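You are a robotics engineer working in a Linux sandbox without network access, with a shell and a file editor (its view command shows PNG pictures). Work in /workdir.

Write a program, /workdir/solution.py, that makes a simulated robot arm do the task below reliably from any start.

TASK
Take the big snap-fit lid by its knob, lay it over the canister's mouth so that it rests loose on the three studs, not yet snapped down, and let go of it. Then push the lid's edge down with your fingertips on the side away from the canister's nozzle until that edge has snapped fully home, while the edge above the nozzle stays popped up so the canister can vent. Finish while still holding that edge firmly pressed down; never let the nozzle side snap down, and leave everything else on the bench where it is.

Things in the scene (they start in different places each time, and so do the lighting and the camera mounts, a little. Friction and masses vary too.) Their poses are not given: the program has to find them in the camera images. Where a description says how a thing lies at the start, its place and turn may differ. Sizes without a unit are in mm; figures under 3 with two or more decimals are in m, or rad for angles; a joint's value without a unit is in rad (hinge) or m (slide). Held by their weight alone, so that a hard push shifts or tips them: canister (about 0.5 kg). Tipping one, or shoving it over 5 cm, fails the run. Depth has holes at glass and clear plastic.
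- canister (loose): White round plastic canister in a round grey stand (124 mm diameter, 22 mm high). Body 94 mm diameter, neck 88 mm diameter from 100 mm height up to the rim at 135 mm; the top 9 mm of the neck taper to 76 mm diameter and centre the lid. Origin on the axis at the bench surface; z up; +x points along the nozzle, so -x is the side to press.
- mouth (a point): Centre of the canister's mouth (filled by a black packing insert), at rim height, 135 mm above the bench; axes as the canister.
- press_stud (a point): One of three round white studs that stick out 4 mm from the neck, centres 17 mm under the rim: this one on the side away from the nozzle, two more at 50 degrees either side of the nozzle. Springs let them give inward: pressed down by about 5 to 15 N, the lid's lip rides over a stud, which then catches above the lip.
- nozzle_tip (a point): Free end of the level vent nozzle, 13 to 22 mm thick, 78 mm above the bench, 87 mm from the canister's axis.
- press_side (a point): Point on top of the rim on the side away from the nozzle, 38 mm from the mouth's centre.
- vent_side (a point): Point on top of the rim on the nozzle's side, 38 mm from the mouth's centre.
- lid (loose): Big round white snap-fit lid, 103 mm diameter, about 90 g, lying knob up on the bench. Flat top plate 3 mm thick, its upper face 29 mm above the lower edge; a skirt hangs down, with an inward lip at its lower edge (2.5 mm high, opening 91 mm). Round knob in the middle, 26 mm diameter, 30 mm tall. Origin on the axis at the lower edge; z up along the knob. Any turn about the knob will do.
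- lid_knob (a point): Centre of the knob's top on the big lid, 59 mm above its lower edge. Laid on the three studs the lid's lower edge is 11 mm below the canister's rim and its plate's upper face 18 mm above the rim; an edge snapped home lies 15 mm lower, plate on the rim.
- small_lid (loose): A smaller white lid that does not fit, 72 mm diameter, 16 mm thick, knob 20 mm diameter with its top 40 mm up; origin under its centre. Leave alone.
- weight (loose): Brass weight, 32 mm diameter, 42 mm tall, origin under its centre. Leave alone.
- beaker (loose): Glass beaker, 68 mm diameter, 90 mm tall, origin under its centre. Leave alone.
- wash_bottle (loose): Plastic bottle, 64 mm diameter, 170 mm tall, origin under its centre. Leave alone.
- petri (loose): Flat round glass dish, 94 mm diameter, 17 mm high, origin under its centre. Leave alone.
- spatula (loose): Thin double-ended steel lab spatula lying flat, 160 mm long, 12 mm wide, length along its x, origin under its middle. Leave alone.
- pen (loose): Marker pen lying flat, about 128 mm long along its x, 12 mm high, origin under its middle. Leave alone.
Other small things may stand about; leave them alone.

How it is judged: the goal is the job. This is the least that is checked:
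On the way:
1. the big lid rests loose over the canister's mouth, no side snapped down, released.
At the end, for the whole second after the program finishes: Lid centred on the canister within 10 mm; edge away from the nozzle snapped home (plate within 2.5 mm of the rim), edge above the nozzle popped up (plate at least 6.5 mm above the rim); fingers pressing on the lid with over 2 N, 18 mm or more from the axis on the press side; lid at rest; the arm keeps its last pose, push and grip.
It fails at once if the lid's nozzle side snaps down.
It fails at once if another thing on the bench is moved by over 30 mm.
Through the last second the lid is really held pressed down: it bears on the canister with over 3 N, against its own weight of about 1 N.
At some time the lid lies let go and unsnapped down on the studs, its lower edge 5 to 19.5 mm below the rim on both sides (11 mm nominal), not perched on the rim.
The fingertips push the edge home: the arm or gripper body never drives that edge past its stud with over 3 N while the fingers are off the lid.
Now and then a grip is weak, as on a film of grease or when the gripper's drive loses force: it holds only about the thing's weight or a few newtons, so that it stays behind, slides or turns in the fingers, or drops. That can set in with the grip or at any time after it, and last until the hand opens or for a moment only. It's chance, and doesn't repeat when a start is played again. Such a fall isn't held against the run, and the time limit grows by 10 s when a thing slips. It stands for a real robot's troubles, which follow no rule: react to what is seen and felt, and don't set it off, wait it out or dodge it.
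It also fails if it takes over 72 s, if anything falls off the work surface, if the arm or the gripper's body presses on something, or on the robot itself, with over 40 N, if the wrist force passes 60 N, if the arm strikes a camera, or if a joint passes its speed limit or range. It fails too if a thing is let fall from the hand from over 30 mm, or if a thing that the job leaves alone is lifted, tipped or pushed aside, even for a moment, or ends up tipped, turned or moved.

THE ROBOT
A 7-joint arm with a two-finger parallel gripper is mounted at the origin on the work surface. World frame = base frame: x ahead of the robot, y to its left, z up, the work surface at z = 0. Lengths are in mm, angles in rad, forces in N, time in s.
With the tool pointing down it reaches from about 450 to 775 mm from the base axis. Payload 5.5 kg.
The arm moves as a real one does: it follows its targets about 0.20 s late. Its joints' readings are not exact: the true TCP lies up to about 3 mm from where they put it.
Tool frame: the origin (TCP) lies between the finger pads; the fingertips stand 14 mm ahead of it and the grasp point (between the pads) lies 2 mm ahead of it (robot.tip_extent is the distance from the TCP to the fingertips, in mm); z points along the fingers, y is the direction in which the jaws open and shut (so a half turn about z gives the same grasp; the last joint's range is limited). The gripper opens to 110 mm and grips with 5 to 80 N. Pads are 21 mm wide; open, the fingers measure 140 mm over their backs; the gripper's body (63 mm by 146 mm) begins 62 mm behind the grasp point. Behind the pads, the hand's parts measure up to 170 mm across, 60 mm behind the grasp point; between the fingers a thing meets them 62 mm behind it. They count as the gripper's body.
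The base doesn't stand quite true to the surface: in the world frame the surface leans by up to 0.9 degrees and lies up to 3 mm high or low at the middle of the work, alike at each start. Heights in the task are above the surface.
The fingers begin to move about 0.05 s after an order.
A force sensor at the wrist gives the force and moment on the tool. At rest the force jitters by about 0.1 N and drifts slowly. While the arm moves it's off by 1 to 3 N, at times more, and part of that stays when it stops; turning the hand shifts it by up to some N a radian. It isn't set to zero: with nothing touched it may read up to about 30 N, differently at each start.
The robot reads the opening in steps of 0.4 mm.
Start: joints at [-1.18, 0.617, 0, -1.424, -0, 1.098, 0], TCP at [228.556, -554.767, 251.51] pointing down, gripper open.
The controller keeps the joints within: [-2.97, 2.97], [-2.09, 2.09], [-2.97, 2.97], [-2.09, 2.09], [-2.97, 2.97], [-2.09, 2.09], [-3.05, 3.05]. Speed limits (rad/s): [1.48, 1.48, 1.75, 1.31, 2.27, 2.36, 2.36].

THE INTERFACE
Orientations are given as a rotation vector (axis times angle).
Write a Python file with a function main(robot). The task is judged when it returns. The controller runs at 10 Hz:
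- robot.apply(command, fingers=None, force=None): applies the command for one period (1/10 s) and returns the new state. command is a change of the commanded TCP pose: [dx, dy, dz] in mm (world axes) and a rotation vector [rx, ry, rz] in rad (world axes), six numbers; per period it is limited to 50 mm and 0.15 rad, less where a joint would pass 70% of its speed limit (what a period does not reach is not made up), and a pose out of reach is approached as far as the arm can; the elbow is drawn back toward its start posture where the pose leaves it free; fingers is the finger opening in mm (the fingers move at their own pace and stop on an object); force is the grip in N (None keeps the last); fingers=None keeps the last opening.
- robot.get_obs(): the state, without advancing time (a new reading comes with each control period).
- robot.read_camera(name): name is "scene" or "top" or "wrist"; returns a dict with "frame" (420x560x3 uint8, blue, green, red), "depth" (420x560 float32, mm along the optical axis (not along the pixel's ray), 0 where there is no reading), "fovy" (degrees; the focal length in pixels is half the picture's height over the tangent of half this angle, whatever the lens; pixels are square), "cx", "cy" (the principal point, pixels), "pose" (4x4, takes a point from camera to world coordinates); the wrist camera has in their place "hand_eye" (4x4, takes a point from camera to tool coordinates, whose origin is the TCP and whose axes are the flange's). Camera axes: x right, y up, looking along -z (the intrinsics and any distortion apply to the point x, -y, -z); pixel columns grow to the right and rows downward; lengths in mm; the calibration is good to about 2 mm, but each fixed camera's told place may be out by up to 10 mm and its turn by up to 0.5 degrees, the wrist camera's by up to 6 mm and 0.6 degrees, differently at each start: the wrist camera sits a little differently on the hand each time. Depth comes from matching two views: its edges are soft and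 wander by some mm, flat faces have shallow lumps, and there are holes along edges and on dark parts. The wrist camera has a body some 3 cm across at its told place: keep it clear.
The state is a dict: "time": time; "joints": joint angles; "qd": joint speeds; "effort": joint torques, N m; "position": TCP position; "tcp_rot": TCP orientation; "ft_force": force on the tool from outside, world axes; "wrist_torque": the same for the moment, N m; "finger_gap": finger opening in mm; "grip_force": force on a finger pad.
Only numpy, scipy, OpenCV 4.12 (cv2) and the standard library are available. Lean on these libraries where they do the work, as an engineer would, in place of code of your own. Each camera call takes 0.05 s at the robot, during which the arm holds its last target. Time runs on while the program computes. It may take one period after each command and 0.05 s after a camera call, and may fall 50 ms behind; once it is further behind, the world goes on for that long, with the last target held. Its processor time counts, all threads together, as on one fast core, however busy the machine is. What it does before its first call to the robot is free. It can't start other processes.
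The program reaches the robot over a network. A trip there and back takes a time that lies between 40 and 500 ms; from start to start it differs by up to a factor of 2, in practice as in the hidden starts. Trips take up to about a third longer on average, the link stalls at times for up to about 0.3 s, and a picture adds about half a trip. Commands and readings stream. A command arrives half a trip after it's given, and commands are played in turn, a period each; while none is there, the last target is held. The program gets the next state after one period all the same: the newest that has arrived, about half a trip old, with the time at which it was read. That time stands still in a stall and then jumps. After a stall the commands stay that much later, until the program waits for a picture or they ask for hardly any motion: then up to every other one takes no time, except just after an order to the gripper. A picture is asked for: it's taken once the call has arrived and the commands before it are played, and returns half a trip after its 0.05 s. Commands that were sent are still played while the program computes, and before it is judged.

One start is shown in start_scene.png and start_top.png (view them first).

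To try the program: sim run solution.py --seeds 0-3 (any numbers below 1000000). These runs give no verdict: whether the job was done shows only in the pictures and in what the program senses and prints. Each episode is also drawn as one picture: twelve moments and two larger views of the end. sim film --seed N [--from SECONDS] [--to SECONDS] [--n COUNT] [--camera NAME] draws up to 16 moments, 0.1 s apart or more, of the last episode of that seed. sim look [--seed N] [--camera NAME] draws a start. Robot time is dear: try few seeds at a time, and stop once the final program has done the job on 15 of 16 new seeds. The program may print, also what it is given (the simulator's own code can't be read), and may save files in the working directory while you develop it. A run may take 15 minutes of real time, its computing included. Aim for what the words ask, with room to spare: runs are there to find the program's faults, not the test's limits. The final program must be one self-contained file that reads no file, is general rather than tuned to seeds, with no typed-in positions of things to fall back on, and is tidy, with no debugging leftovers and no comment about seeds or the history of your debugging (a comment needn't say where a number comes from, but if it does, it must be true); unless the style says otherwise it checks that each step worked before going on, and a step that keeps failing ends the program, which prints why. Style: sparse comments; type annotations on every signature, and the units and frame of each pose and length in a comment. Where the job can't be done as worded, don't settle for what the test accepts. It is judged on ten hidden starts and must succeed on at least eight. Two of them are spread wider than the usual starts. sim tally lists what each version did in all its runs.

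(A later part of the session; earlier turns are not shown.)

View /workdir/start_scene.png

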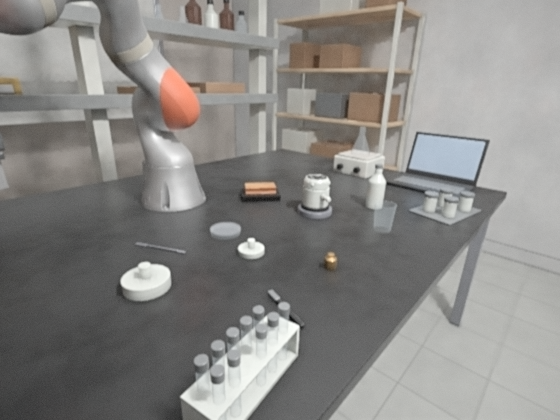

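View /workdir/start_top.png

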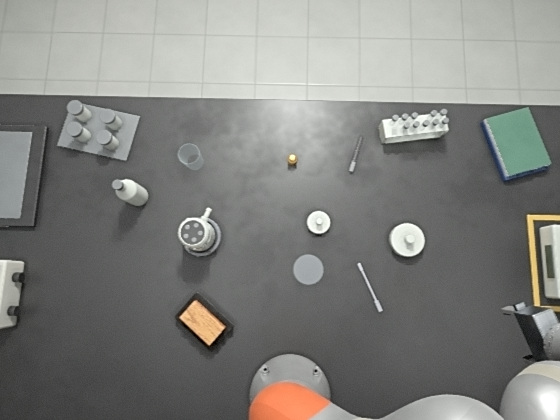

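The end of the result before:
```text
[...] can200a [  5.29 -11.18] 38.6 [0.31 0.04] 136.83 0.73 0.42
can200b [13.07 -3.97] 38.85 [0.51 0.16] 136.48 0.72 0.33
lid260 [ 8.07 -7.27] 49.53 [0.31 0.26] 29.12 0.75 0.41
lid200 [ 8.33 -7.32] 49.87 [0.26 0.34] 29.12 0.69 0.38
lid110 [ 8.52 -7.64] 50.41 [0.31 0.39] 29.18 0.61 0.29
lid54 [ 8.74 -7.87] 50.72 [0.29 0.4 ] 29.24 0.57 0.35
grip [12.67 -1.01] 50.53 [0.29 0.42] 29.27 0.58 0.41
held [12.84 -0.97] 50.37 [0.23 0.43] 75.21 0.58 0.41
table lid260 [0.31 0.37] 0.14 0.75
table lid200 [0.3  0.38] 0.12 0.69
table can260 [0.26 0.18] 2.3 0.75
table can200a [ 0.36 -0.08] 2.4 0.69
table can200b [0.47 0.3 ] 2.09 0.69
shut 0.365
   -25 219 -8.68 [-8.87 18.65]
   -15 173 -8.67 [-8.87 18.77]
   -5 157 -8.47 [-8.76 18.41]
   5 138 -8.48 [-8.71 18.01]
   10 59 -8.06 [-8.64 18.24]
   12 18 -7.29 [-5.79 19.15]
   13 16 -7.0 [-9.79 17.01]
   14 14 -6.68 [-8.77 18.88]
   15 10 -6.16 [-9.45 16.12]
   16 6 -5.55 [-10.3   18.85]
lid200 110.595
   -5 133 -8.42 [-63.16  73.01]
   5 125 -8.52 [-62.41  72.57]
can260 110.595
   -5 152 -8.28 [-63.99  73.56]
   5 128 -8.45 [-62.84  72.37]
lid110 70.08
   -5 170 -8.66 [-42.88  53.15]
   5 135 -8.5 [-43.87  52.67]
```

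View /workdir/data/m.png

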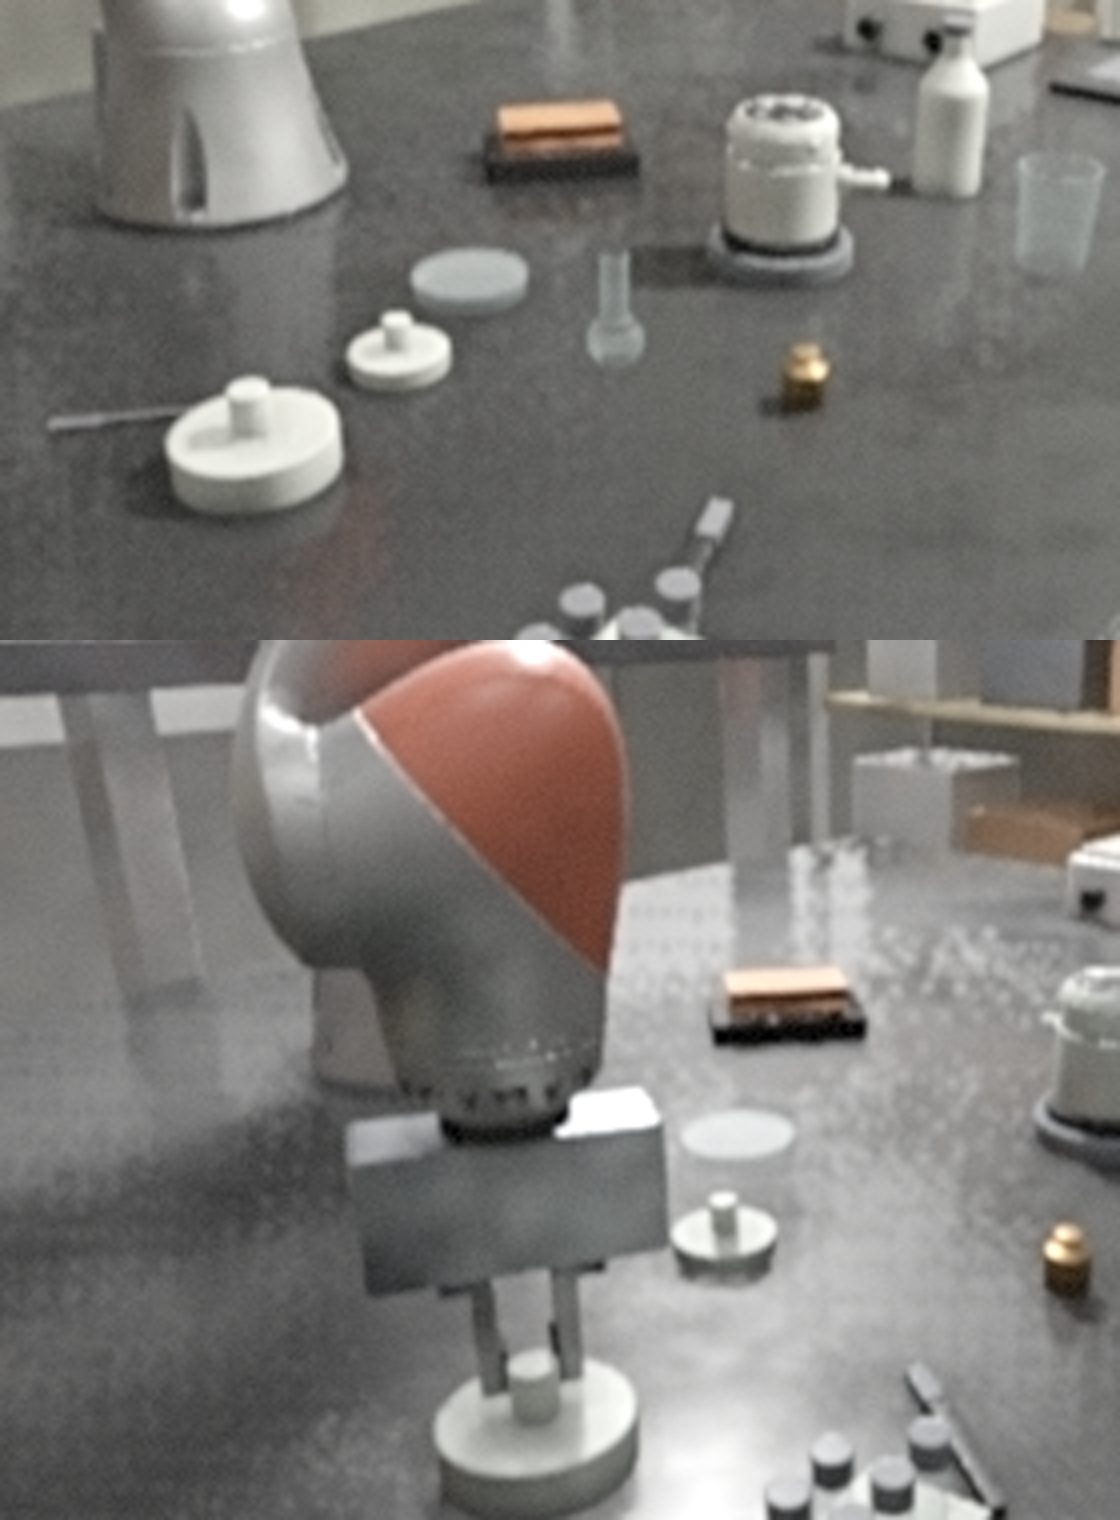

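```bash
cd /workdir; cat > solution.py <<'E'
"""Lay the big lid on the canister, then snap and hold down its edge away from the nozzle.

Lengths are in mm, angles in rad, forces in N and times in s. Points, directions and poses
are in the world (base) frame unless a comment names another.
"""
from typing import Any, NamedTuple, Optional

import cv2
import numpy as np
from scipy.optimize import least_squares
from scipy.spatial import cKDTree
from scipy.spatial.transform import Rotation

PERIOD = 0.1  # s
UP = np.array([0.0, 0.0, 1.0])

# Canister, mm; heights above the bench.
RIM_HEIGHT = 135.0
RIM_RADIUS = 38.0
NOZZLE_HEIGHT = 78.0
NOZZLE_REACH = 87.0

# Lid, mm; "plate" is the upper face of its top plate.
LID_RADIUS = 51.5
PLATE_HEIGHT = 29.0  # above the lid's lower edge
PLATE_THICKNESS = 3.0
KNOB_RADIUS = 13.0
KNOB_HEIGHT = 30.0  # above the plate
LOOSE_HEIGHT = 18.0  # plate above the rim while the lid rests on the studs

# Hand, mm, tool frame.
FINGER_HALF_WIDTH = 10.5
HAND_BOXES = (  # centre x, half size x, half size y, distance behind the TCP
    (0.0, 32.0, 85.0, 58.0),  # gripper body
    (-72.0, 20.0, 25.0, 105.0),  # wrist camera
)

# Choices, mm.
WORK_RADII = (380.0, 850.0)  # from the base axis
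TRAVEL_HEIGHT = 240.0  # world z of the TCP, hand empty
SEARCH_HEIGHT = 340.0  # world z of the TCP for a wide view
GRASP_HEIGHT = 19.0  # TCP above the plate
GRASP_OPENING = 60.0
PRESS_RADII = (32.0, 36.0)  # fingers' inner edge from the canister's axis: lid loose, edge home

GRIP_FORCE = 40.0  # N
HOLD_FORCE = 11.0  # N
PUSH_LIMIT = 30.0  # N
TRIES = 4


class Failure(Exception):
    """The job cannot go on."""


class Retry(Exception):
    """Handling the lid went wrong; the hand is empty and the lid must be found again."""


class Disc(NamedTuple):
    centre: np.ndarray  # mm
    normal: np.ndarray  # unit vector, upward
    radius: float  # mm


class Canister(NamedTuple):
    mouth: np.ndarray  # mm
    axis: np.ndarray  # unit vector, upward
    nozzle: np.ndarray  # unit vector along the nozzle


class Survey(NamedTuple):
    mouth: np.ndarray  # rough centre of the canister's mouth, mm
    lid: np.ndarray  # rough centre of the lid's plate, mm
    solids: np.ndarray  # Nx3 points on tall things, mm, z above the bench
    glass: np.ndarray  # Nx3 points where the top of a glass thing may be, mm


# ---------------------------------------------------------------- motion

def azimuth(vector: np.ndarray) -> float:
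    return float(np.arctan2(vector[1], vector[0]))


def hand_turn(yaw: float, normal: np.ndarray = UP) -> Rotation:
    """Tool orientation pointing against `normal`, with the camera toward world angle `yaw`."""
    return Rotation.align_vectors(normal, UP)[0] * Rotation.from_euler("yz", [np.pi, yaw])


def arc(start: np.ndarray, end: np.ndarray, shares: np.ndarray) -> np.ndarray:
    """Points (mm) at the given shares of a path that curves around the base."""
    first, last = (np.array([np.hypot(*p[:2]), azimuth(p), p[2]]) for p in (start, end))
    radius, angle, z = (first + shares[:, None] * (last - first)).T
    return np.column_stack([radius * np.cos(angle), radius * np.sin(angle), z])


def at_height(point: np.ndarray, z: float) -> np.ndarray:
    return np.array([point[0], point[1], z])


class Arm:
    """Keeps the commanded TCP pose (`target` in mm, `turn`) and the newest state."""

    def __init__(self, robot: Any) -> None:
        self.robot = robot
        self.state = robot.get_obs()
        self.target, self.turn = self.pose()
        self.carrying = False

    def pose(self) -> tuple[np.ndarray, Rotation]:
        return np.array(self.state["position"]), Rotation.from_rotvec(self.state["tcp_rot"])

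    def holds_knob(self) -> bool:
        return abs(self.state["finger_gap"] - 2 * KNOB_RADIUS) < 6.0

    def step(self, target: np.ndarray, turn: Optional[Rotation] = None) -> None:
        """Command a TCP pose (mm) for one period."""
        turn = self.turn if turn is None else turn
        change = np.r_[target - self.target, (turn * self.turn.inv()).as_rotvec()]
        self.state = self.robot.apply(change)
        self.target, self.turn = target, turn
        if self.carrying and self.state["finger_gap"] < KNOB_RADIUS:
            self.carrying = False
            raise Retry("the lid slipped out of the fingers")

    def settle(self) -> None:
        """Wait for two fresh readings in a row that show the arm at rest."""
        calm = 0
        for count in range(40):
            before = self.state
            self.step(self.target)
            if self.state["time"] == before["time"]:
                continue
            position, turn = self.pose()
            there = (np.linalg.norm(position - self.target) < 1.0
                     and (turn * self.turn.inv()).magnitude() < 0.01)
            still = np.abs(self.state["qd"]).max() < 0.02
            calm = calm + 1 if still and (there or count > 12) else 0
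            if calm == 2:
                return
        raise Failure("the arm does not come to rest")

    def glide(self, target: np.ndarray, turn: Optional[Rotation] = None, pace: float = 1.0) -> None:
        """Stream a smooth move to a TCP pose (mm) without waiting for the arm to arrive."""
        turn = self.turn if turn is None else turn
        start, start_turn = self.target, self.turn
        swing = azimuth(target) - azimuth(start)
        twist = (Rotation.from_rotvec(-swing * UP) * turn * start_turn.inv()).as_rotvec()
        stretch = np.hypot(np.hypot(*target[:2]) - np.hypot(*start[:2]), target[2] - start[2])
        duration = max(abs(swing) / 0.5, stretch / 160.0, np.linalg.norm(twist + swing * UP) / 0.9,
                       np.linalg.norm(twist) / 0.9, np.sqrt(np.linalg.norm(target - start) / 150.0))
        count = max(3, int(np.ceil(duration / pace / PERIOD)))
        clock = np.arange(1, count + 1) / count
        shares = clock ** 2 * (3 - 2 * clock)
        for share, point in zip(shares, arc(start, target, shares)):
            self.step(point, Rotation.from_rotvec(share * swing * UP)
                      * Rotation.from_rotvec(share * twist) * start_turn)

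    def move(self, target: np.ndarray, turn: Optional[Rotation] = None, pace: float = 1.0) -> bool:
        """Move through free space to a TCP pose (mm); return whether it was reached."""
        turn = self.turn if turn is None else turn
        for _ in range(2):
            self.glide(target, turn, pace)
            self.settle()
            position, reached = self.pose()
            if np.linalg.norm(position - target) < 1.5 and (reached * turn.inv()).magnitude() < 0.02:
                return True
            self.target, self.turn = position, reached  # the controller drops what it cannot follow
        return False

    def fingers(self, opening: float) -> None:
        """Order an opening (mm) and wait until the fingers reach it or grip something."""
        closing = opening < self.state["finger_gap"]
        self.carrying = False
        self.state = self.robot.apply(np.zeros(6), fingers=opening, force=GRIP_FORCE)
        for _ in range(15):
            if abs(self.state["finger_gap"] - opening) < 3.0:
                return
            if closing and self.state["grip_force"] > 0.8 * GRIP_FORCE:
                return
            self.step(self.target)

    def mean_force(self, periods: int = 3) -> np.ndarray:
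        """Wrist force (N) averaged while the target is held."""
        readings = []
        for _ in range(periods):
            self.step(self.target)
            readings.append(self.state["ft_force"])
        return np.mean(readings, axis=0)


# ---------------------------------------------------------------- perception

def unproject(shot: dict, pose: np.ndarray, depth: Optional[np.ndarray] = None) -> np.ndarray:
    """HxWx3 points (mm) in the frame that `pose` takes the camera to; NaN without depth."""
    depth = shot["depth"] if depth is None else depth
    focal = depth.shape[0] / 2 / np.tan(np.radians(shot["fovy"]) / 2)
    row, column = np.indices(depth.shape, sparse=True)
    z = np.where(depth > 0, depth, np.nan)
    points = np.dstack([(column - shot["cx"]) / focal * z, (shot["cy"] - row) / focal * z, -z])
    return cv2.transform(points.astype(np.float32), pose[:3])


def cast(shot: dict, pose: np.ndarray, mask: np.ndarray, axis: int, level: float) -> np.ndarray:
    """Nx3 points (mm, frame of `pose`) where the masked pixels' rays reach `level` on `axis`."""
    origin = pose[:3, 3]
    rays = unproject(shot, pose, np.full(mask.shape, 100.0))[mask] - origin
    return origin + rays * ((level - origin[axis]) / rays[:, axis])[:, None]


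def despeckle(mask: np.ndarray) -> np.ndarray:
    return cv2.morphologyEx(mask.astype(np.uint8), cv2.MORPH_OPEN, np.ones((3, 3), np.uint8))


def fit_plane(points: np.ndarray) -> tuple[np.ndarray, np.ndarray]:
    """A point (mm) and the upward normal of the plane through most of the Nx3 points."""
    points = points[::1 + len(points) // 4000].astype(float)
    for _ in range(4):
        centre = points.mean(axis=0)
        normal = np.linalg.eigh(np.cov(points.T))[1][:, 0]
        error = np.abs((points - centre) @ normal)
        points = points[error <= 3.5 * np.median(error)]
    return centre, normal if normal[2] > 0 else -normal


def cylindrical(points: np.ndarray, centre: np.ndarray,
                axis: np.ndarray) -> tuple[np.ndarray, np.ndarray]:
    """Each point's distance from, and height along, an axis through `centre` (mm)."""
    offset = points - centre.astype(points.dtype)
    height = offset @ axis.astype(points.dtype)
    return np.sqrt(np.abs(np.einsum("...i,...i", offset, offset) - height ** 2)), height


def fit_disc(cloud: np.ndarray, patch: np.ndarray) -> Optional[Disc]:
    """The round flat face to which the pixels in `patch` belong; part of it may be hidden."""
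    if patch.sum() < 200:
        return None
    origin, normal = fit_plane(cloud[patch])
    distance, height = cylindrical(cloud, origin, normal)
    labels = cv2.connectedComponents(despeckle((np.abs(height) < 1.5) & (distance < 90.0)))[1]
    face = np.isin(labels, np.unique(labels[patch & (labels > 0)]))
    if face.sum() < 200:
        return None
    contours = cv2.findContours(face.astype(np.uint8), cv2.RETR_EXTERNAL, cv2.CHAIN_APPROX_NONE)[0]
    column, row = np.vstack(contours)[:, 0].T
    basis = Rotation.align_vectors(normal, UP)[0].as_matrix()[:, :2]
    outline = (cloud[row, column] - origin) @ basis  # mm, in the plane
    centre, radius = cv2.minEnclosingCircle(outline.astype(np.float32))

    def misfit(circle: np.ndarray) -> np.ndarray:
        return np.linalg.norm(outline - circle[:2], axis=1) - circle[2]

    fit = least_squares(misfit, [*centre, radius - 1.0], loss="arctan", f_scale=2.0, max_nfev=30)
    x, y = (outline[np.abs(fit.fun) < 1.5] - fit.x[:2]).T
    sectors = np.histogram(np.arctan2(y, x), 36, (-np.pi, np.pi))[0]
    if np.mean(sectors > 2) < 0.45:
        return None
    return Disc(origin + basis @ fit.x[:2], normal, float(fit.x[2]))


def detect_lid(cloud: np.ndarray) -> Optional[Disc]:
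    """The big lid's plate, knob up and level or tilted, anywhere in a wrist cloud."""
    coarse = cv2.resize(cloud, None, fx=0.25, fy=0.25, interpolation=cv2.INTER_AREA)
    normals = np.cross(*np.gradient(coarse, axis=(0, 1)))
    area = np.linalg.norm(normals, axis=2)  # mm^2 per coarse pixel
    count, labels = cv2.connectedComponents(despeckle(np.abs(normals[..., 2]) > 0.7 * area),
                                            connectivity=4)
    sizes = np.bincount(labels.ravel(), np.nan_to_num(area).ravel())
    for label in range(1, count):
        if not 0.2 < sizes[label] / (np.pi * LID_RADIUS ** 2) < 1.3:
            continue
        disc = fit_disc(cloud, (labels == label).repeat(4, axis=0).repeat(4, axis=1))
        if disc is None or abs(disc.radius - LID_RADIUS) > 4.0:
            continue
        distance, height = cylindrical(cloud, disc.centre, disc.normal)
        if np.sum((distance < KNOB_RADIUS) & (np.abs(height - KNOB_HEIGHT) < 4.0)) > 50:
            return disc
    return None


def detect_canister(cloud: np.ndarray, guess: np.ndarray) -> Optional[Canister]:
    """The open canister in a wrist cloud, given the rough centre of its mouth (mm)."""
    distance, height = cylindrical(cloud, guess, UP)
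    near = (distance < RIM_RADIUS + 15.0) & (np.abs(height) < 15.0)
    if not near.any():
        return None
    top = fit_disc(cloud, near & (np.abs(height - np.percentile(height[near], 80)) < 2.0))
    if top is None or abs(top.radius - RIM_RADIUS) > 4.0:
        return None
    distance, height = cylindrical(cloud, top.centre, top.normal)
    above_nozzle_axis = height + RIM_HEIGHT - NOZZLE_HEIGHT
    spout = despeckle((distance > 58.0) & (distance < NOZZLE_REACH + 3.0)
                      & (above_nozzle_axis > 0.0) & (above_nozzle_axis < 14.0)) > 0
    if spout.sum() < 40:
        return None
    spokes = (cloud[spout] - top.centre - height[spout, None] * top.normal) / distance[spout, None]
    tree = cKDTree(spokes)
    densest = spokes[tree.query_ball_point(spokes, 0.12, return_length=True).argmax()]
    nozzle = spokes[tree.query_ball_point(densest, 0.25)].mean(axis=0)
    return Canister(top.centre, top.normal, nozzle / np.linalg.norm(nozzle))


def survey_bench(robot: Any) -> Survey:
    """Match the canister's and the lid's height profiles in the top camera's depth."""
    shot = robot.read_camera("top")
    points = unproject(shot, shot["pose"]).reshape(-1, 3)
    reach = np.hypot(points[:, 0], points[:, 1])
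    points = points[(points[:, 0] > 0.0) & (points[:, 2] > -40.0)
                    & (reach > WORK_RADII[0] - 70.0) & (reach < WORK_RADII[1] + 70.0)]
    origin, normal = fit_plane(points[points[:, 2] < 30.0])
    points[:, 2] = height = (points - origin) @ normal

    cell = 4.0  # mm
    edges = np.arange(0.0, 950.0, cell), np.arange(-950.0, 950.0, cell)
    radii = np.hypot(*np.mgrid[-18:19, -18:19]) * cell

    def tally(chosen: np.ndarray) -> np.ndarray:
        return np.histogram2d(chosen[:, 0], chosen[:, 1], edges)[0].astype(np.float32)

    seen = tally(points)
    density = seen[seen > 0].mean()

    def share(inner: float, outer: float, low: float, high: float) -> np.ndarray:
        """For each cell, the share of a ring around it that lies in a band of heights (mm)."""
        ring = ((radii >= inner) & (radii <= outer)).astype(np.float32)
        inside = cv2.filter2D(tally(points[(height > low) & (height < high)]), -1, ring)
        return inside / np.maximum(cv2.filter2D(seen, -1, ring), 0.5 * density * ring.sum())

    def peak(score: np.ndarray, z: float, name: str) -> np.ndarray:
        _, best, _, (column, row) = cv2.minMaxLoc(cv2.blur(score, (3, 3)))
        if best < 0.3:
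            raise Failure(f"the top camera does not show the {name}")
        return np.array([edges[0][row] + cell / 2, edges[1][column] + cell / 2, z])

    canister_score = (share(0, 44, RIM_HEIGHT - 18, RIM_HEIGHT + 12)
                      - share(56, 70, 100, np.inf) - 3 * share(0, 56, RIM_HEIGHT + 15, np.inf))
    lid_score = (share(20, 46, PLATE_HEIGHT - 7, PLATE_HEIGHT + 9) - share(58, 70, 20, np.inf)
                 ) * (0.4 + 0.6 * share(0, 10, PLATE_HEIGHT + 12, PLATE_HEIGHT + KNOB_HEIGHT + 12))
    glass = cast(shot, shot["pose"], despeckle(shot["depth"] <= 0) > 0, 2, 100.0)
    return Survey(peak(canister_score, RIM_HEIGHT, "canister"), peak(lid_score, PLATE_HEIGHT, "lid"),
                  points[height > 70.0], glass)


class WristCamera:
    """The wrist camera, its place on the hand corrected from a view of the open fingers."""

    def __init__(self, arm: Arm) -> None:
        self.arm = arm
        shot = arm.robot.read_camera("wrist")
        self.hand_eye = np.array(shot["hand_eye"])  # camera to tool frame, mm
        self.hand_eye[:3, 3] -= self.mounting_error(shot, arm.robot.tip_extent)

    @staticmethod
    def mounting_error(shot: dict, tip_extent: float) -> np.ndarray:
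        """Where the fingers appear less where they are (mm, tool frame)."""
        x, y, z = np.moveaxis(unproject(shot, shot["hand_eye"]), 2, 0)
        corners = []
        for side in (-1.0, 1.0):
            finger = (z < tip_extent + 40.0) & (side * y > 30.0)
            flank = finger & (z > -20.0) & (z < 0.0)
            if flank.sum() < 200:
                raise Failure("the wrist camera does not show the fingers")
            face = float(np.median(x[flank & (x < np.percentile(x[flank], 20) + 1.5)]))
            outline = cast(shot, shot["hand_eye"], finger, 0, face)
            outward = side * outline[:, 1]
            back = np.percentile(outward[np.abs(outline[:, 2] + 8.0) < 12.0], 98)
            end = np.percentile(outline[(np.abs(outward - back + 7.0) < 4.0) & (outline[:, 2] > 0), 2], 98)
            corners.append([face + FINGER_HALF_WIDTH, side * back, end - tip_extent])
        error = np.mean(corners, axis=0)
        if not np.linalg.norm(error) < 12.0:
            raise Failure("the fingers are not where the wrist camera should see them")
        return error

    def cloud(self) -> np.ndarray:
        """HxWx3 world points (mm), placed by the arm's newest pose."""
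        shot = self.arm.robot.read_camera("wrist")
        self.arm.step(self.arm.target)
        position, turn = self.arm.pose()
        tool = np.eye(4)
        tool[:3, :3], tool[:3, 3] = turn.as_matrix(), position
        return unproject(shot, tool @ self.hand_eye, cv2.medianBlur(shot["depth"], 3))


# ---------------------------------------------------------------- the job

def angle_between(first: np.ndarray, second: np.ndarray) -> float:
    return float(np.arccos(np.clip(first @ second, -1.0, 1.0)))


def plate_gaps(lid: Disc, canister: Canister) -> tuple[float, float]:
    """Height (mm) of the plate's underside above the rim, on the press side and the vent side."""
    press, vent = ((lid.centre - canister.mouth - side * RIM_RADIUS * canister.nozzle) @ lid.normal
                   - PLATE_THICKNESS for side in (-1.0, 1.0))
    return float(press), float(vent)


def rests_on_studs(lid: Disc, canister: Canister) -> bool:
    distance, height = cylindrical(lid.centre, canister.mouth, canister.axis)
    return bool(distance < 10.0 and abs(height - LOOSE_HEIGHT) < 3.5
                and angle_between(lid.normal, canister.axis) < 0.07)


def intrusion(points: np.ndarray, position: np.ndarray, turn: Rotation) -> float:
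    """How far (mm) the points reach into a 20 mm margin around the hand at a TCP pose."""
    x, y, z = ((points - position) @ turn.as_matrix()).T  # tool frame
    clearance = min(np.max([np.abs(x - middle) - half_x, np.abs(y) - half_y, z + behind], axis=0)
                    .min(initial=np.inf) for middle, half_x, half_y, behind in HAND_BOXES)
    return max(0.0, 20.0 - clearance)


class Job:
    def __init__(self, robot: Any) -> None:
        self.robot = robot
        self.arm = Arm(robot)
        self.parked = self.arm.pose()
        self.camera = WristCamera(self.arm)
        self.survey = survey_bench(robot)
        self.canister = self.inspect_canister(self.survey.mouth)

    def view(self, spot: np.ndarray, z: float, twist: float = 0.0) -> np.ndarray:
        """A wrist cloud taken with the empty hand over `spot`, at world height `z` (mm)."""
        arm = self.arm
        if arm.target[2] < TRAVEL_HEIGHT - 20.0:
            arm.glide(at_height(arm.target, TRAVEL_HEIGHT))
        arm.move(at_height(spot, z), hand_turn(azimuth(spot) + twist))
        return self.camera.cloud()

    def inspect_canister(self, guess: np.ndarray) -> Canister:
        for twist in (0.0, 1.0, -1.0):
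            canister = detect_canister(self.view(guess, TRAVEL_HEIGHT + 20.0, twist), guess)
            if canister is not None:
                return canister
        raise Failure("the wrist camera does not show the canister's mouth and nozzle")

    def locate_lid(self, guess: np.ndarray) -> Disc:
        """Look for the lid at `guess` (mm), then around it, then over the whole bench."""
        lid = detect_lid(self.view(guess, TRAVEL_HEIGHT))
        if lid is None:
            lid = detect_lid(self.view(guess, SEARCH_HEIGHT))
        if lid is None:
            self.arm.move(*self.parked)
            self.survey = survey_bench(self.robot)
            lid = detect_lid(self.view(self.survey.lid, TRAVEL_HEIGHT))
        if lid is None:
            raise Failure("the lid is nowhere to be seen lying knob up")
        if np.linalg.norm(self.arm.target - at_height(lid.centre, TRAVEL_HEIGHT)) > 50.0:
            lid = detect_lid(self.view(lid.centre, TRAVEL_HEIGHT)) or lid
        return lid

    def grasp_turn(self, grasp: np.ndarray, normal: np.ndarray) -> Rotation:
        """The least twisted hand orientation at `grasp` (mm) that keeps clear of tall things."""
        solids, glass = (points[np.linalg.norm(points - grasp, axis=1) < 250.0]
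                         for points in (self.survey.solids, self.survey.glass))

        def cost(twist: float) -> float:
            turn = hand_turn(azimuth(grasp) + twist, normal)
            return 10 * intrusion(solids, grasp, turn) + intrusion(glass, grasp, turn) + abs(twist)

        return hand_turn(azimuth(grasp) + min(np.linspace(-2.0, 2.0, 21), key=cost), normal)

    def held_lid(self) -> Disc:
        for _ in range(2):
            lid = detect_lid(self.camera.cloud())
            if lid is not None and np.linalg.norm(lid.centre - self.arm.pose()[0]) < 55.0:
                return lid
        if lid is None and self.arm.holds_knob():
            raise Failure("the fingers hold something, but the wrist camera does not show the lid")
        raise Retry("the lid is not in the hand")

    def pick(self, lid: Disc) -> None:
        """Grip the knob and check, a little way up, that the lid has come along."""
        arm = self.arm
        grasp = lid.centre + GRASP_HEIGHT * lid.normal
        turn = self.grasp_turn(grasp, lid.normal)
        arm.fingers(GRASP_OPENING)
        if not arm.move(grasp + 45.0 * lid.normal, turn) or not arm.move(grasp, pace=0.7):
            raise Retry("the hand did not reach the knob")
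        arm.fingers(0.0)
        if not arm.holds_knob() or arm.state["grip_force"] < GRIP_FORCE / 2:
            raise Retry("the fingers did not close firmly on the knob")
        arm.carrying = True
        arm.move(grasp + 18.0 * UP, pace=0.7)
        sag = arm.target[2] - self.held_lid().centre[2] - GRASP_HEIGHT * lid.normal[2]
        if sag > 4.0 or arm.state["grip_force"] < GRIP_FORCE / 2:
            self.lower(max(0.0, 18.0 - sag))
            raise Retry("the grip on the knob is weak")

    def lower(self, distance: float) -> float:
        """Go down slowly by `distance` (mm) or until the lid touches; return what is left."""
        arm = self.arm
        free = arm.mean_force(2)[2]
        end = arm.target - distance * UP
        path = np.linspace(arm.target, end, int(distance / 0.8) + 2)[1:]
        for point in [*path, *[end] * 15]:
            arm.step(point)
            z = arm.state["position"][2]
            if arm.state["ft_force"][2] - free > 3.0:
                arm.step(at_height(end, z + 0.5))
                arm.settle()
                return z - end[2]
            if z - end[2] < 0.3:
                break
        return 0.0

    def align(self, lid: Disc, height: float) -> None:
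        """Bring the held lid level over the mouth, its lower edge `height` (mm) above the rim."""
        position, turn = self.arm.pose()
        level = Rotation.align_vectors(self.canister.axis, lid.normal)[0]
        plate = self.canister.mouth + (height + PLATE_HEIGHT) * self.canister.axis
        if not self.arm.move(plate + level.apply(position - lid.centre), level * turn, pace=0.6):
            raise Failure("the arm cannot bring the lid over the mouth")

    def carry(self) -> None:
        arm = self.arm
        mouth = self.canister.mouth
        route = cKDTree(arc(arm.target, mouth, np.linspace(0.0, 1.0, 40))[:, :2])
        below = route.query(self.survey.solids[:, :2])[0] < LID_RADIUS + 25.0
        z = self.survey.solids[below, 2].max(initial=mouth[2]) + 22.0 + PLATE_HEIGHT + GRASP_HEIGHT
        arm.glide(at_height(arm.target, z))
        arm.move(at_height(mouth, z), hand_turn(azimuth(mouth), self.canister.axis), pace=0.8)

    def lay(self) -> None:
        """Lower the held lid onto the studs."""
        hover = 3.0  # lid's lower edge above the rim, mm
        lid = self.held_lid()
        for _ in range(TRIES):
            self.align(lid, hover)
            lid = self.held_lid()
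            distance, height = cylindrical(lid.centre, self.canister.mouth, self.canister.axis)
            if distance < 2.0 and angle_between(lid.normal, self.canister.axis) < 0.04:
                break
        else:
            distance = np.inf
        if self.lower(max(0.0, height - LOOSE_HEIGHT)) > 4.0:
            raise Retry("the lid touched down above the studs")

    def let_go(self) -> None:
        """Open the hand and draw it back clear of the knob."""
        arm = self.arm
        arm.fingers(GRASP_OPENING)
        if arm.state["finger_gap"] < GRASP_OPENING - 15.0:
            raise Failure("the hand does not open")
        arm.glide(arm.target - 40.0 * arm.turn.apply(UP))

    def put_lid_on(self) -> Disc:
        """Handle the lid until it is seen lying loose on the studs; return its plate."""
        lid = self.locate_lid(self.survey.lid)
        for _ in range(TRIES):
            try:
                self.pick(lid)
                self.carry()
                self.lay()
            except Retry as trouble:
                print(f"Looking again: {trouble}.")
            spot = self.arm.pose()[0]
            self.let_go()
            lid = self.locate_lid(spot)
            if rests_on_studs(lid, self.canister):
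                return lid
            mouth = self.canister.mouth
            if lid.centre[2] < NOZZLE_HEIGHT and np.hypot(*(spot - mouth)[:2]) < 150.0:
                self.canister = self.inspect_canister(mouth)  # the falling lid may have struck it
                lid = self.locate_lid(lid.centre)
        raise Failure(f"the lid does not rest on the studs after {TRIES} tries")

    def press(self, lid: Disc) -> None:
        """Push the edge away from the nozzle home with the shut fingertips and keep it there."""
        arm = self.arm
        axis, outward = self.canister.axis, -self.canister.nozzle
        mouth = lid.centre - ((lid.centre - self.canister.mouth) @ axis) * axis

        def tcp(radius: float, height: float) -> np.ndarray:
            """TCP (mm) for the fingertips' inner edge at `radius` and `height` above the rim."""
            return mouth + (radius + FINGER_HALF_WIDTH) * outward + (height + self.robot.tip_extent) * axis

        twist = (azimuth(outward) - azimuth(mouth) + np.pi / 2) % np.pi - np.pi / 2
        start = tcp(PRESS_RADII[0], LOOSE_HEIGHT + 3.0)
        arm.fingers(0.0)
        arm.glide(start + 45.0 * axis, hand_turn(azimuth(mouth) + twist, axis))
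        if not arm.move(start, pace=0.7):
            raise Failure("the fingertips cannot reach the lid's edge")
        free = arm.mean_force()
        print("PRESS", arm.state["time"], mouth, outward, free)
        end = tcp(PRESS_RADII[1], PLATE_THICKNESS + 3.0)
        for point in np.linspace(start, end, 30):
            arm.step(point)
        for _ in range(60):
            if arm.state["ft_force"][2] - free[2] > 13 and _ > 5:
                break
            arm.step(arm.target - 0.12 * axis)
        arm.mean_force(10)
        lid = detect_lid(self.camera.cloud())
        print(lid, lid and plate_gaps(lid, self.canister))


def main(robot: Any) -> None:
    cv2.setNumThreads(1)
    try:
        job = Job(robot)
        job.press(job.put_lid_on())
    except Failure as reason:
        print(f"Stopped: {reason}.")
E
cat > off1.py <<'E'
import solution as S, pickle, glob, time, numpy as np, cv2
from scipy.spatial.transform import Rotation as R
np.set_printoptions(precision=3,suppress=True,linewidth=200)
class F:
    def __init__(s,d):s.d=d
    def read_camera(s,n):return s.d[n]
for f in sorted(glob.glob('data/start*')):
    d=pickle.load(open(f,'rb'));t=time.time();s=S.survey_bench(F(d));print(f,s.mouth,s.lid,len(s.solids),len(s.glass),round(time.time()-t,2),S.WristCamera.mounting_error(d['wrist'],14))
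for f in sorted(glob.glob('data/ex1*')):
    pics,_=pickle.load(open(f,'rb'))
    for n,c in pics.items():
        if 'hand_eye' not in c:continue
        T=np.eye(4);T[:3,:3]=R.from_rotvec(c['obs']['tcp_rot']).as_matrix();T[:3,3]=c['obs']['position']
        t=time.time();P=S.unproject(c,T@c['hand_eye'],cv2.medianBlur(c['depth'],3))
        print(n,S.detect_canister(P,S.at_height(T[:3,3],135)) if n[:3]=='can' else S.detect_lid(P),round(time.time()-t,2), S.WristCamera.mounting_error(c,14) if c['obs']['finger_gap']>100 else '')
E
python3 off1.py
```

```text
data/start_17556.pkl [518. 192. 135.] [ 586. -296.   29.] 7828 3667 0.09 [ 3.899  0.003 -1.878]
data/start_206902.pkl [534. 204. 135.] [ 470. -284.   29.] 7038 3691 0.08 [-0.634  0.581 -4.358]
data/start_232805.pkl [578. 100. 135.] [ 486. -292.   29.] 6788 3719 0.08 [ 2.933 -1.131 -2.97 ]
data/start_59474.pkl [610. 248. 135.] [ 598. -328.   29.] 7460 3462 0.08 [ 1.96   4.822 -2.831]
lid260 Disc(centre=array([ 478.269, -282.907,   28.487]), normal=array([-0.009, -0.012,  1.   ]), radius=49.97509168518322) 0.02 [ 2.935 -1.008 -3.332]
can260 Canister(mouth=array([561.232,  98.999, 136.149]), axis=array([-0.007, -0.012,  1.   ]), nozzle=array([-0.988, -0.156, -0.009])) 0.01 [ 2.962 -1.07  -3.275]
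can190 Canister(mouth=array([562.105,  98.848, 136.309]), axis=array([-0.008, -0.01 ,  1.   ]), nozzle=array([-0.987, -0.161, -0.009])) 0.02 [ 2.873 -1.14  -3.746]
can200a Canister(mouth=array([565.316,  97.031, 136.323]), axis=array([ 0.002, -0.003,  1.   ]), nozzle=array([-0.988, -0.152,  0.001])) 0.02 [ 2.896 -1.036 -3.772]
can200b Canister(mouth=array([563.303, 101.929, 136.049]), axis=array([-0.015, -0.002,  1.   ]), nozzle=array([-0.987, -0.162, -0.015])) 0.02 [ 2.965 -1.194 -3.268]
lid200 Disc(centre=array([ 478.12 , -283.209,   28.622]), normal=array([-0.01 , -0.013,  1.   ]), radius=50.21069014958503) 0.01 [ 2.969 -1.02  -3.621]
shut Disc(centre=array([ 478.225, -283.274,   28.61 ]), normal=array([-0.01 , -0.013,  1.   ]), radius=50.37436774977725) 0.01 
lid110 Disc(centre=array([ 478.316, -283.967,   28.842]), normal=array([-0.009, -0.012,  1.   ]), radius=50.69508045941208) 0.01 
lid54 Disc(centre=array([ 478.45 , -284.529,   28.995]), normal=array([-0.009, -0.013,  1.   ]), radius=50.73713015408661) 0.01 
grip Disc(centre=array([ 479.718, -282.083,   29.02 ]), normal=array([-0.01 , -0.012,  1.   ]), radius=50.89028999589662) 0.02 
held Disc(centre=array([ 479.666, -282.024,   74.978]), normal=array([-0.009, -0.012,  1.   ]), radius=50.820671468501175) 0.01 
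lid260 Disc(centre=array([ 600.696, -328.199,   29.146]), normal=array([-0.005, -0.005,  1.   ]), radius=49.50603348921183) 0.01 [ 1.964  4.835 -2.456]
can260 Canister(mouth=array([606.451, 240.213, 136.687]), axis=array([-0.008, -0.004,  1.   ]), nozzle=array([-0.939,  0.345, -0.006])) 0.01 [ 1.993  4.765 -2.768]
Traceback (most recent call last):
  File "/workdir/off1.py", line 15, in <module>
    print(n,S.detect_canister(P,S.at_height(T[:3,3],135)) if n[:3]=='can' else S.detect_lid(P),round(time.time()-t,2), S.WristCamera.mounting_error(c,14) if c['obs']['finger_gap']>100 else '')
                                                                                                                       ~~~~~~~~~~~~~~~~~~~~~~~~~~~~^^^^^^
  File "/workdir/solution.py", line 371, in mounting_error
    raise Failure("the fingers are not where the wrist camera should see them")
solution.Failure: the fingers are not where the wrist camera should see them
```

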